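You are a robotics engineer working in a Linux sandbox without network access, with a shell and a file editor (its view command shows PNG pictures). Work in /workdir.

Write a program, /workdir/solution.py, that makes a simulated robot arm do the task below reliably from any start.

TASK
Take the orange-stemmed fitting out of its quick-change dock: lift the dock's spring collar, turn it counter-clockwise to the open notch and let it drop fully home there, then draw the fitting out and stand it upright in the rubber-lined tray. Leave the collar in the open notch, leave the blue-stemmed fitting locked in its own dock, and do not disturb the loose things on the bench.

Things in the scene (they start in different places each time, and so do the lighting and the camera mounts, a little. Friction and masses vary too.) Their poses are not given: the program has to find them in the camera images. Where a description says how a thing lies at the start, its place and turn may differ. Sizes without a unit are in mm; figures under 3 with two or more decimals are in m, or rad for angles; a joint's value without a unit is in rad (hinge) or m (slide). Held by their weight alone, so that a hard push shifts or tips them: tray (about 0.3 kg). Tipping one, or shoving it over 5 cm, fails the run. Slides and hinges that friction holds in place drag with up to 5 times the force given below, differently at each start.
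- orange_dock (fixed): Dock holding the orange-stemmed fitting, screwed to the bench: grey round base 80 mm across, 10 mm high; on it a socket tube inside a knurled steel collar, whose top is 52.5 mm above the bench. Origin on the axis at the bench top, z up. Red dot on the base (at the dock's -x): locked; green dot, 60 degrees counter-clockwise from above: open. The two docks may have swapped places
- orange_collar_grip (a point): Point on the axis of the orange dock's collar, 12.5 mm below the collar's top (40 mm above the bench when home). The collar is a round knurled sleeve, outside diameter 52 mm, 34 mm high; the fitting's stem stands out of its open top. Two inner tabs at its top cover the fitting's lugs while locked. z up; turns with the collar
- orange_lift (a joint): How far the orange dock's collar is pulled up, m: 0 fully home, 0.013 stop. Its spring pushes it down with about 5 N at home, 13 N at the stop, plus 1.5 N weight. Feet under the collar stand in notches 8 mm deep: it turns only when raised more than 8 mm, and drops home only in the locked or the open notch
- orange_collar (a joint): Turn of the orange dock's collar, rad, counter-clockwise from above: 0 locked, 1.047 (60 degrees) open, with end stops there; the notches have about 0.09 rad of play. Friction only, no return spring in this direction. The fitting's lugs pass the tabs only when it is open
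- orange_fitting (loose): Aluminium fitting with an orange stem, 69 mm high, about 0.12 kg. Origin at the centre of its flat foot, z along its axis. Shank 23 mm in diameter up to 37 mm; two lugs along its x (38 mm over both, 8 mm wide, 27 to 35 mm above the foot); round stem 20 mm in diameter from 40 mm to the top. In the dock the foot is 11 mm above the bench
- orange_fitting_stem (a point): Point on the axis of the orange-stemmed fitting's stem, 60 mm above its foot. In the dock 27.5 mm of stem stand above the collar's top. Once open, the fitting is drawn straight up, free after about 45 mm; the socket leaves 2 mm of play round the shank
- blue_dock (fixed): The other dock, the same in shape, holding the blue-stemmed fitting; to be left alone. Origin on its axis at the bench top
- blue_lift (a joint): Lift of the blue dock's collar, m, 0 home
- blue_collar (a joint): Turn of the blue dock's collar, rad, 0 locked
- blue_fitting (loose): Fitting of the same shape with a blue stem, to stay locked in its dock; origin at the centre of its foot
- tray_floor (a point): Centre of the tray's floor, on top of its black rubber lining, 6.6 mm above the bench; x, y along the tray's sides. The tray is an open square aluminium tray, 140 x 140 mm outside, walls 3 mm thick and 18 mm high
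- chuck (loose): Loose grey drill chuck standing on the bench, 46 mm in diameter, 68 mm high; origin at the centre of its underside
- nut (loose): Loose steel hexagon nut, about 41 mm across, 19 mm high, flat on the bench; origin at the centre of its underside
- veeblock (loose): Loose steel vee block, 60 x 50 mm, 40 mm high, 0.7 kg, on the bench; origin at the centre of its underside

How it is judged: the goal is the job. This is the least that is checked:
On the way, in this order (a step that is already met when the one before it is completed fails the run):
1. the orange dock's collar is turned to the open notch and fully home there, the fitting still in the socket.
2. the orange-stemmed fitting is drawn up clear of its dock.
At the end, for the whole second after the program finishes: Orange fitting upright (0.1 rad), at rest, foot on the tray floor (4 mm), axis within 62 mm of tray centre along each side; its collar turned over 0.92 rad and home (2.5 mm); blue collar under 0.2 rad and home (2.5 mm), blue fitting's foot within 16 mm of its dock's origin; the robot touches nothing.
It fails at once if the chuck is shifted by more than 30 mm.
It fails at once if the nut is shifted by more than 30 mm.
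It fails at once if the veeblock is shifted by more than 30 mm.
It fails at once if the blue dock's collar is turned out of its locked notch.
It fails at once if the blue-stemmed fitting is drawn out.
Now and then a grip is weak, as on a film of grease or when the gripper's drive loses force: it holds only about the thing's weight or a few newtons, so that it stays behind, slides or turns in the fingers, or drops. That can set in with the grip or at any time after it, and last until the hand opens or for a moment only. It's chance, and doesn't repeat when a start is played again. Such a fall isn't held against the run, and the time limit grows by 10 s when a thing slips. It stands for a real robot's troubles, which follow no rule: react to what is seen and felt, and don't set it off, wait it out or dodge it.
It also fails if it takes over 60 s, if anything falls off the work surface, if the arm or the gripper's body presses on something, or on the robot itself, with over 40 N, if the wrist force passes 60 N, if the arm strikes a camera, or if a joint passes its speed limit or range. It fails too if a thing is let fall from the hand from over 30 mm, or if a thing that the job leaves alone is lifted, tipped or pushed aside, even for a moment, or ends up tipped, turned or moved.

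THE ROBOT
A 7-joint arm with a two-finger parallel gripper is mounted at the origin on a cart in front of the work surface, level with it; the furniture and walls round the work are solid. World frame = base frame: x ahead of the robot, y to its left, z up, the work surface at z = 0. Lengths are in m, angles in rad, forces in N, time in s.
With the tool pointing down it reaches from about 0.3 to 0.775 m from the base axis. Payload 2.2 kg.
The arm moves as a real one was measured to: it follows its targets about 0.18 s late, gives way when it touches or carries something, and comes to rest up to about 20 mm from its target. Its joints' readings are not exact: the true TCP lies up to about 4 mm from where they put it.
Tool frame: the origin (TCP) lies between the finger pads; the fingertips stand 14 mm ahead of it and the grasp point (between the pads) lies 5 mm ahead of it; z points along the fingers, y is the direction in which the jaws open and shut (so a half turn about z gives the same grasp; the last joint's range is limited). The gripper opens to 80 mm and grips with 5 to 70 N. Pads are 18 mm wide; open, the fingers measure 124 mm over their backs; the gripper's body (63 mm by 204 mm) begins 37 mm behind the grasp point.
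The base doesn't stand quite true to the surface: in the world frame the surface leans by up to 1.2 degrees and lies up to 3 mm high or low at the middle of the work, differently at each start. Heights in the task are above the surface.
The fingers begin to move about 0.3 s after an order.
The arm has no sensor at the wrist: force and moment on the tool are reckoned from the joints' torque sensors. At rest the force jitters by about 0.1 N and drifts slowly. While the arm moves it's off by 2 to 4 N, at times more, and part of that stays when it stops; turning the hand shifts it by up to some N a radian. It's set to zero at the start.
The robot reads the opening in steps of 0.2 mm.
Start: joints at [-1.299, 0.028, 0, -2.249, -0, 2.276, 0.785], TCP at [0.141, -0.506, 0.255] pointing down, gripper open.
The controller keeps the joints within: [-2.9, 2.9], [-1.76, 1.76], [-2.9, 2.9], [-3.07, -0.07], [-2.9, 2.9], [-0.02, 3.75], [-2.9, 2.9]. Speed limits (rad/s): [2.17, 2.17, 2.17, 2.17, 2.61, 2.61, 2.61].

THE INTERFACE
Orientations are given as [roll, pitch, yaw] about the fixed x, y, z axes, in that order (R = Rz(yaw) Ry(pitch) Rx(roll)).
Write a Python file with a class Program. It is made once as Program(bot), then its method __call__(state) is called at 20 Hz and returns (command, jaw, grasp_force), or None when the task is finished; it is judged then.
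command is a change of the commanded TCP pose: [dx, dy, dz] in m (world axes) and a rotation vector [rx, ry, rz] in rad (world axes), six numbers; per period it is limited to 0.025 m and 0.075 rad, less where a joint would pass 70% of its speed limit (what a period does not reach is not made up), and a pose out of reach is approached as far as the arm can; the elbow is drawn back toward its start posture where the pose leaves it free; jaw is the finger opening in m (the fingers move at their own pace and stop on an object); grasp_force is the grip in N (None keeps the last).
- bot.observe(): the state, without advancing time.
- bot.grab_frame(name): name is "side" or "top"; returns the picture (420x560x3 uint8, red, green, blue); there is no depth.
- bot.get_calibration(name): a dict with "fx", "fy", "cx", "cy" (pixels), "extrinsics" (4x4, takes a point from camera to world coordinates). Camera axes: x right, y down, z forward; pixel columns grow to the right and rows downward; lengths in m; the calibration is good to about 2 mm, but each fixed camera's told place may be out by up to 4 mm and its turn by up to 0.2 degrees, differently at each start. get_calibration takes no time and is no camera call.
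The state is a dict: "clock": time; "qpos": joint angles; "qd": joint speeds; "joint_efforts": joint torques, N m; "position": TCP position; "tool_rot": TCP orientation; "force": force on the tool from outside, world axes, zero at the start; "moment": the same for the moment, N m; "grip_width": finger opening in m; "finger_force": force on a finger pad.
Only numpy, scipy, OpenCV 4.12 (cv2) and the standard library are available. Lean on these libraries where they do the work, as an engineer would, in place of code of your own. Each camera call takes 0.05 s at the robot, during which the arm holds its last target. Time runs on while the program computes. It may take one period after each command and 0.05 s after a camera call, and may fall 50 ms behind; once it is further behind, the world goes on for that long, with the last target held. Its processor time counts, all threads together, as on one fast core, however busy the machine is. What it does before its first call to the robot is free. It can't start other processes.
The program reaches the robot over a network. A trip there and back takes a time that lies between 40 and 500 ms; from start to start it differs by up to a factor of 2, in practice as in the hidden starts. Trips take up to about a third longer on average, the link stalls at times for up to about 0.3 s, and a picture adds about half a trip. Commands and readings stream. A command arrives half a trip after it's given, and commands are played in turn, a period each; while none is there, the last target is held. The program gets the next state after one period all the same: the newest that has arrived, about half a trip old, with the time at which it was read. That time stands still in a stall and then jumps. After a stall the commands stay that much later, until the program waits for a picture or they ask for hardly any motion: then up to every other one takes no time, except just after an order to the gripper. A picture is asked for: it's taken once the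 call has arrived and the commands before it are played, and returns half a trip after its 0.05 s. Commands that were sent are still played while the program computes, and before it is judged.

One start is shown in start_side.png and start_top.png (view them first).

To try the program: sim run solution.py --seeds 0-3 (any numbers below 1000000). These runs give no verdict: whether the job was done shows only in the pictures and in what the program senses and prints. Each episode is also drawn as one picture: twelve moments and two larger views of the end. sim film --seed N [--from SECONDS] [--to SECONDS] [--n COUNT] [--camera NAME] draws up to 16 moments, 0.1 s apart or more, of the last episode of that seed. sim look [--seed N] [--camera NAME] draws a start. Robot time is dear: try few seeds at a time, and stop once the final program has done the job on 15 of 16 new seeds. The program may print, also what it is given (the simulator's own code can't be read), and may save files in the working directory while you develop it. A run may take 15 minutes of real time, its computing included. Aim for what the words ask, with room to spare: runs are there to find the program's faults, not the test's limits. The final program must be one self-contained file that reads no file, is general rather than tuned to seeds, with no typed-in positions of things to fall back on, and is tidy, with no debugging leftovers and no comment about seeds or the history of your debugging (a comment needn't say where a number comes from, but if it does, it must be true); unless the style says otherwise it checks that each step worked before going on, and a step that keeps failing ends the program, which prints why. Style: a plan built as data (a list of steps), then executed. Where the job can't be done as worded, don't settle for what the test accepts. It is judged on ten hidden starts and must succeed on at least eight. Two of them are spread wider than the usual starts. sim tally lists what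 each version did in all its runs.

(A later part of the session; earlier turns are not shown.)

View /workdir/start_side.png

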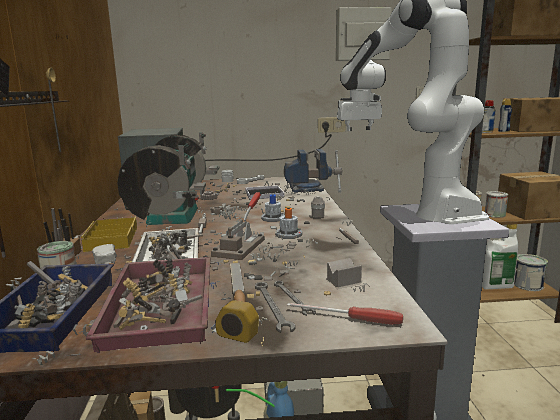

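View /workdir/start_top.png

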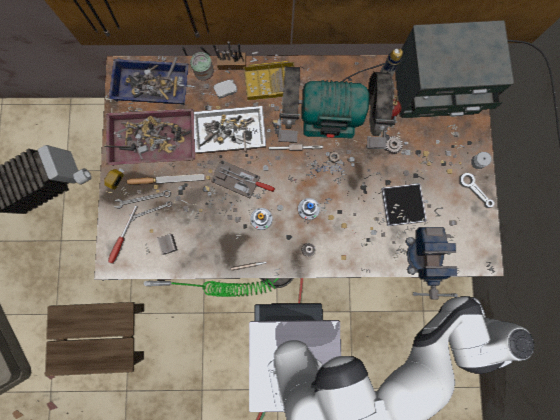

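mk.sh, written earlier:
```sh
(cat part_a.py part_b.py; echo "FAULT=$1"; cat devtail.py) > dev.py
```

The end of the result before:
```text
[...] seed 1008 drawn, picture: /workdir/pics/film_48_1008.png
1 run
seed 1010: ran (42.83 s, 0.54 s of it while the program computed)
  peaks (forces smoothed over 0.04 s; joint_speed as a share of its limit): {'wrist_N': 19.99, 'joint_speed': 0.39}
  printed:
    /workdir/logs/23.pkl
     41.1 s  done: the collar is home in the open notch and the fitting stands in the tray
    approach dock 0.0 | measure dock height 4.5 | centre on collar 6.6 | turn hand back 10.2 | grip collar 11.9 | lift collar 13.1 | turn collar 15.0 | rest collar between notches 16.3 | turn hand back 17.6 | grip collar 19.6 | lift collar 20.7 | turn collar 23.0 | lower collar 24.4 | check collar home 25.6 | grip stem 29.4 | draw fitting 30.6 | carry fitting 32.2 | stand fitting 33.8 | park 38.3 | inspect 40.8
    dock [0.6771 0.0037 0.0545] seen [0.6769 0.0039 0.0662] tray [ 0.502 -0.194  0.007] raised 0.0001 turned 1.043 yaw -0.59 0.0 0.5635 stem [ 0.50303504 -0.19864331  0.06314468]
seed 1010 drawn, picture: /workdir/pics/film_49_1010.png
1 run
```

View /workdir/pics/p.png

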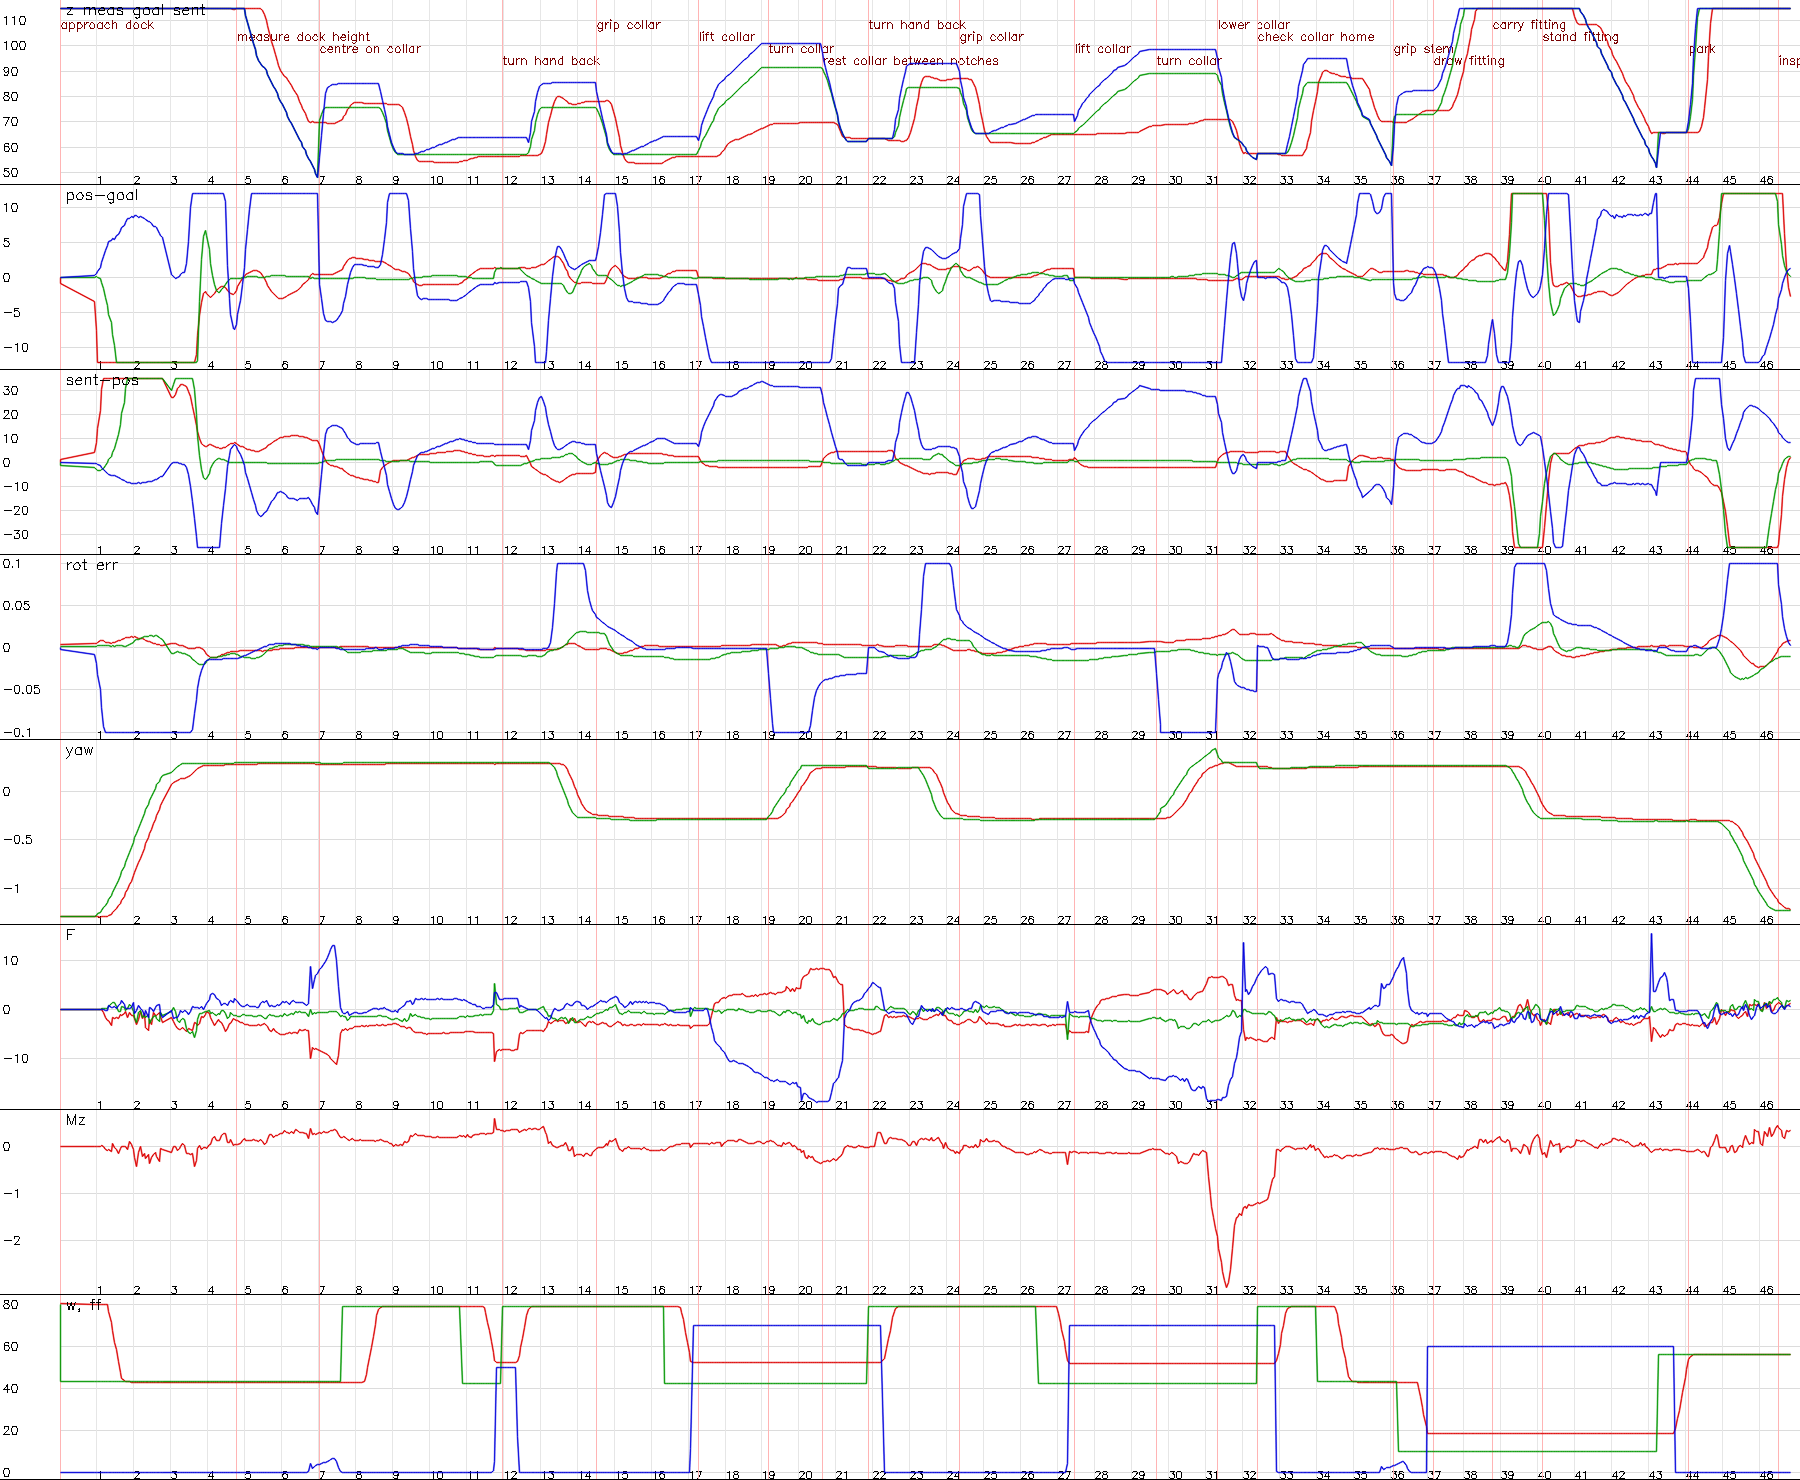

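```bash
cd /workdir; sh mk.sh None; echo "def find_grinder(top,z): return np.empty((0,3))" >> dev.py; sim run dev.py --seeds 1010 | grep -v drawn
sh mk.sh None; cat >> dev.py <<'E'
_i=[x.name for x in PLAN].index('carry fitting'); _c=PLAN[_i].action; _n=[0]
def _off(j):
    _n[0]+=1; t=j.tray.copy()
    if _n[0]==1: j.tray=t+[-.02,.16,0]
    yield from _c(j)
    j.tray=t
PLAN[_i]=PLAN[_i]._replace(action=_off)
E
sim run dev.py --seeds 102 | grep -v drawn; sh mk.sh "('carry fitting',1.2,'drop')"; sim run dev.py --seeds 106| grep -v drawn
```

```text
seed 1010: ran (53.17 s, 0.62 s of it while the program computed)
  peaks (forces smoothed over 0.04 s; joint_speed as a share of its limit): {'wrist_N': 19.42, 'joint_speed': 0.42}
  printed:
    /workdir/logs/24.pkl
     12.6 s  'turn hand back' failed: the hand strikes something as it turns; going on with 'plan another turn'
     51.6 s  done: the collar is home in the open notch and the fitting stands in the tray
    approach dock 0.0 | measure dock height 4.5 | centre on collar 6.6 | turn hand back 10.2 | plan another turn 12.6 | approach dock 13.9 | measure dock height 16.1 | centre on collar 18.3 | turn hand back 21.8 | grip collar 23.4 | lift collar 24.4 | turn collar 26.4 | rest collar between notches 27.7 | turn hand back 29.0 | grip collar 30.9 | lift collar 32.0 | turn collar 34.7 | lower collar 36.0 | check collar home 37.2 | grip stem 40.7 | draw fitting 41.8 | carry fitting 43.4 | stand fitting 44.9 | park 48.9 | inspect 51.3
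    dock [0.6772 0.0037 0.0545] seen [0.6769 0.0039 0.0662] tray [ 0.502 -0.194  0.007] raised 0.0002 turned 1.047 yaw -0.67 0.0 0.5635 stem [ 0.50142802 -0.19679498  0.06314726]
1 run
seed 102: ran (54.33 s, 0.65 s of it while the program computed)
  peaks (forces smoothed over 0.04 s; joint_speed as a share of its limit): {'wrist_N': 20.96, 'joint_speed': 0.59}
  printed:
    /workdir/logs/25.pkl
     37.1 s  'inspect' failed: the fitting stands outside the tray's middle; going on with 'pick up standing fitting'
     52.6 s  done: the collar is home in the open notch and the fitting stands in the tray
    approach dock 0.0 | measure dock height 5.5 | centre on collar 7.8 | turn hand back 11.2 | grip collar 13.6 | lift collar 14.9 | turn collar 16.6 | lower collar 18.9 | check collar home 20.0 | grip stem 24.0 | draw fitting 25.2 | carry fitting 26.9 | stand fitting 29.5 | park 34.0 | inspect 36.8 | pick up standing fitting 37.1 | carry fitting 43.6 | stand fitting 45.7 | park 49.8 | inspect 52.3
    dock [0.4682 0.2475 0.052 ] seen [0.4732 0.2522 0.0662] tray [ 0.623 -0.329  0.007] raised 0.0002 turned 1.089 yaw 0.44 0.0 1.047 stem [ 0.62272074 -0.32961752  0.06059637]
1 run
seed 106: stopped at 60.00 s: out of time (60.0 s, 0.53 s of it while the program computed)
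  peaks (forces smoothed over 0.04 s; joint_speed as a share of its limit): {'wrist_N': 22.15, 'joint_speed': 0.66}
  printed:
    /workdir/logs/26.pkl
     27.9 s  'stand fitting' failed: the fitting has slipped from the fingers; going on with 'park'
     31.0 s  'inspect' failed: the fitting lies on its side; going on with 'make room for hand'
     39.4 s  'make room for hand' failed: the fingers close to 13.2 mm; going on with 'park'
     42.9 s  'inspect' failed: the fitting lies on its side; going on with 'make room for hand'
     49.0 s  'pick up lying fitting' failed: the fingers close to 10.0 mm; going on with 'park'
     52.2 s  'inspect' failed: the fitting lies on its side; going on with 'make room for hand'
1 run
```

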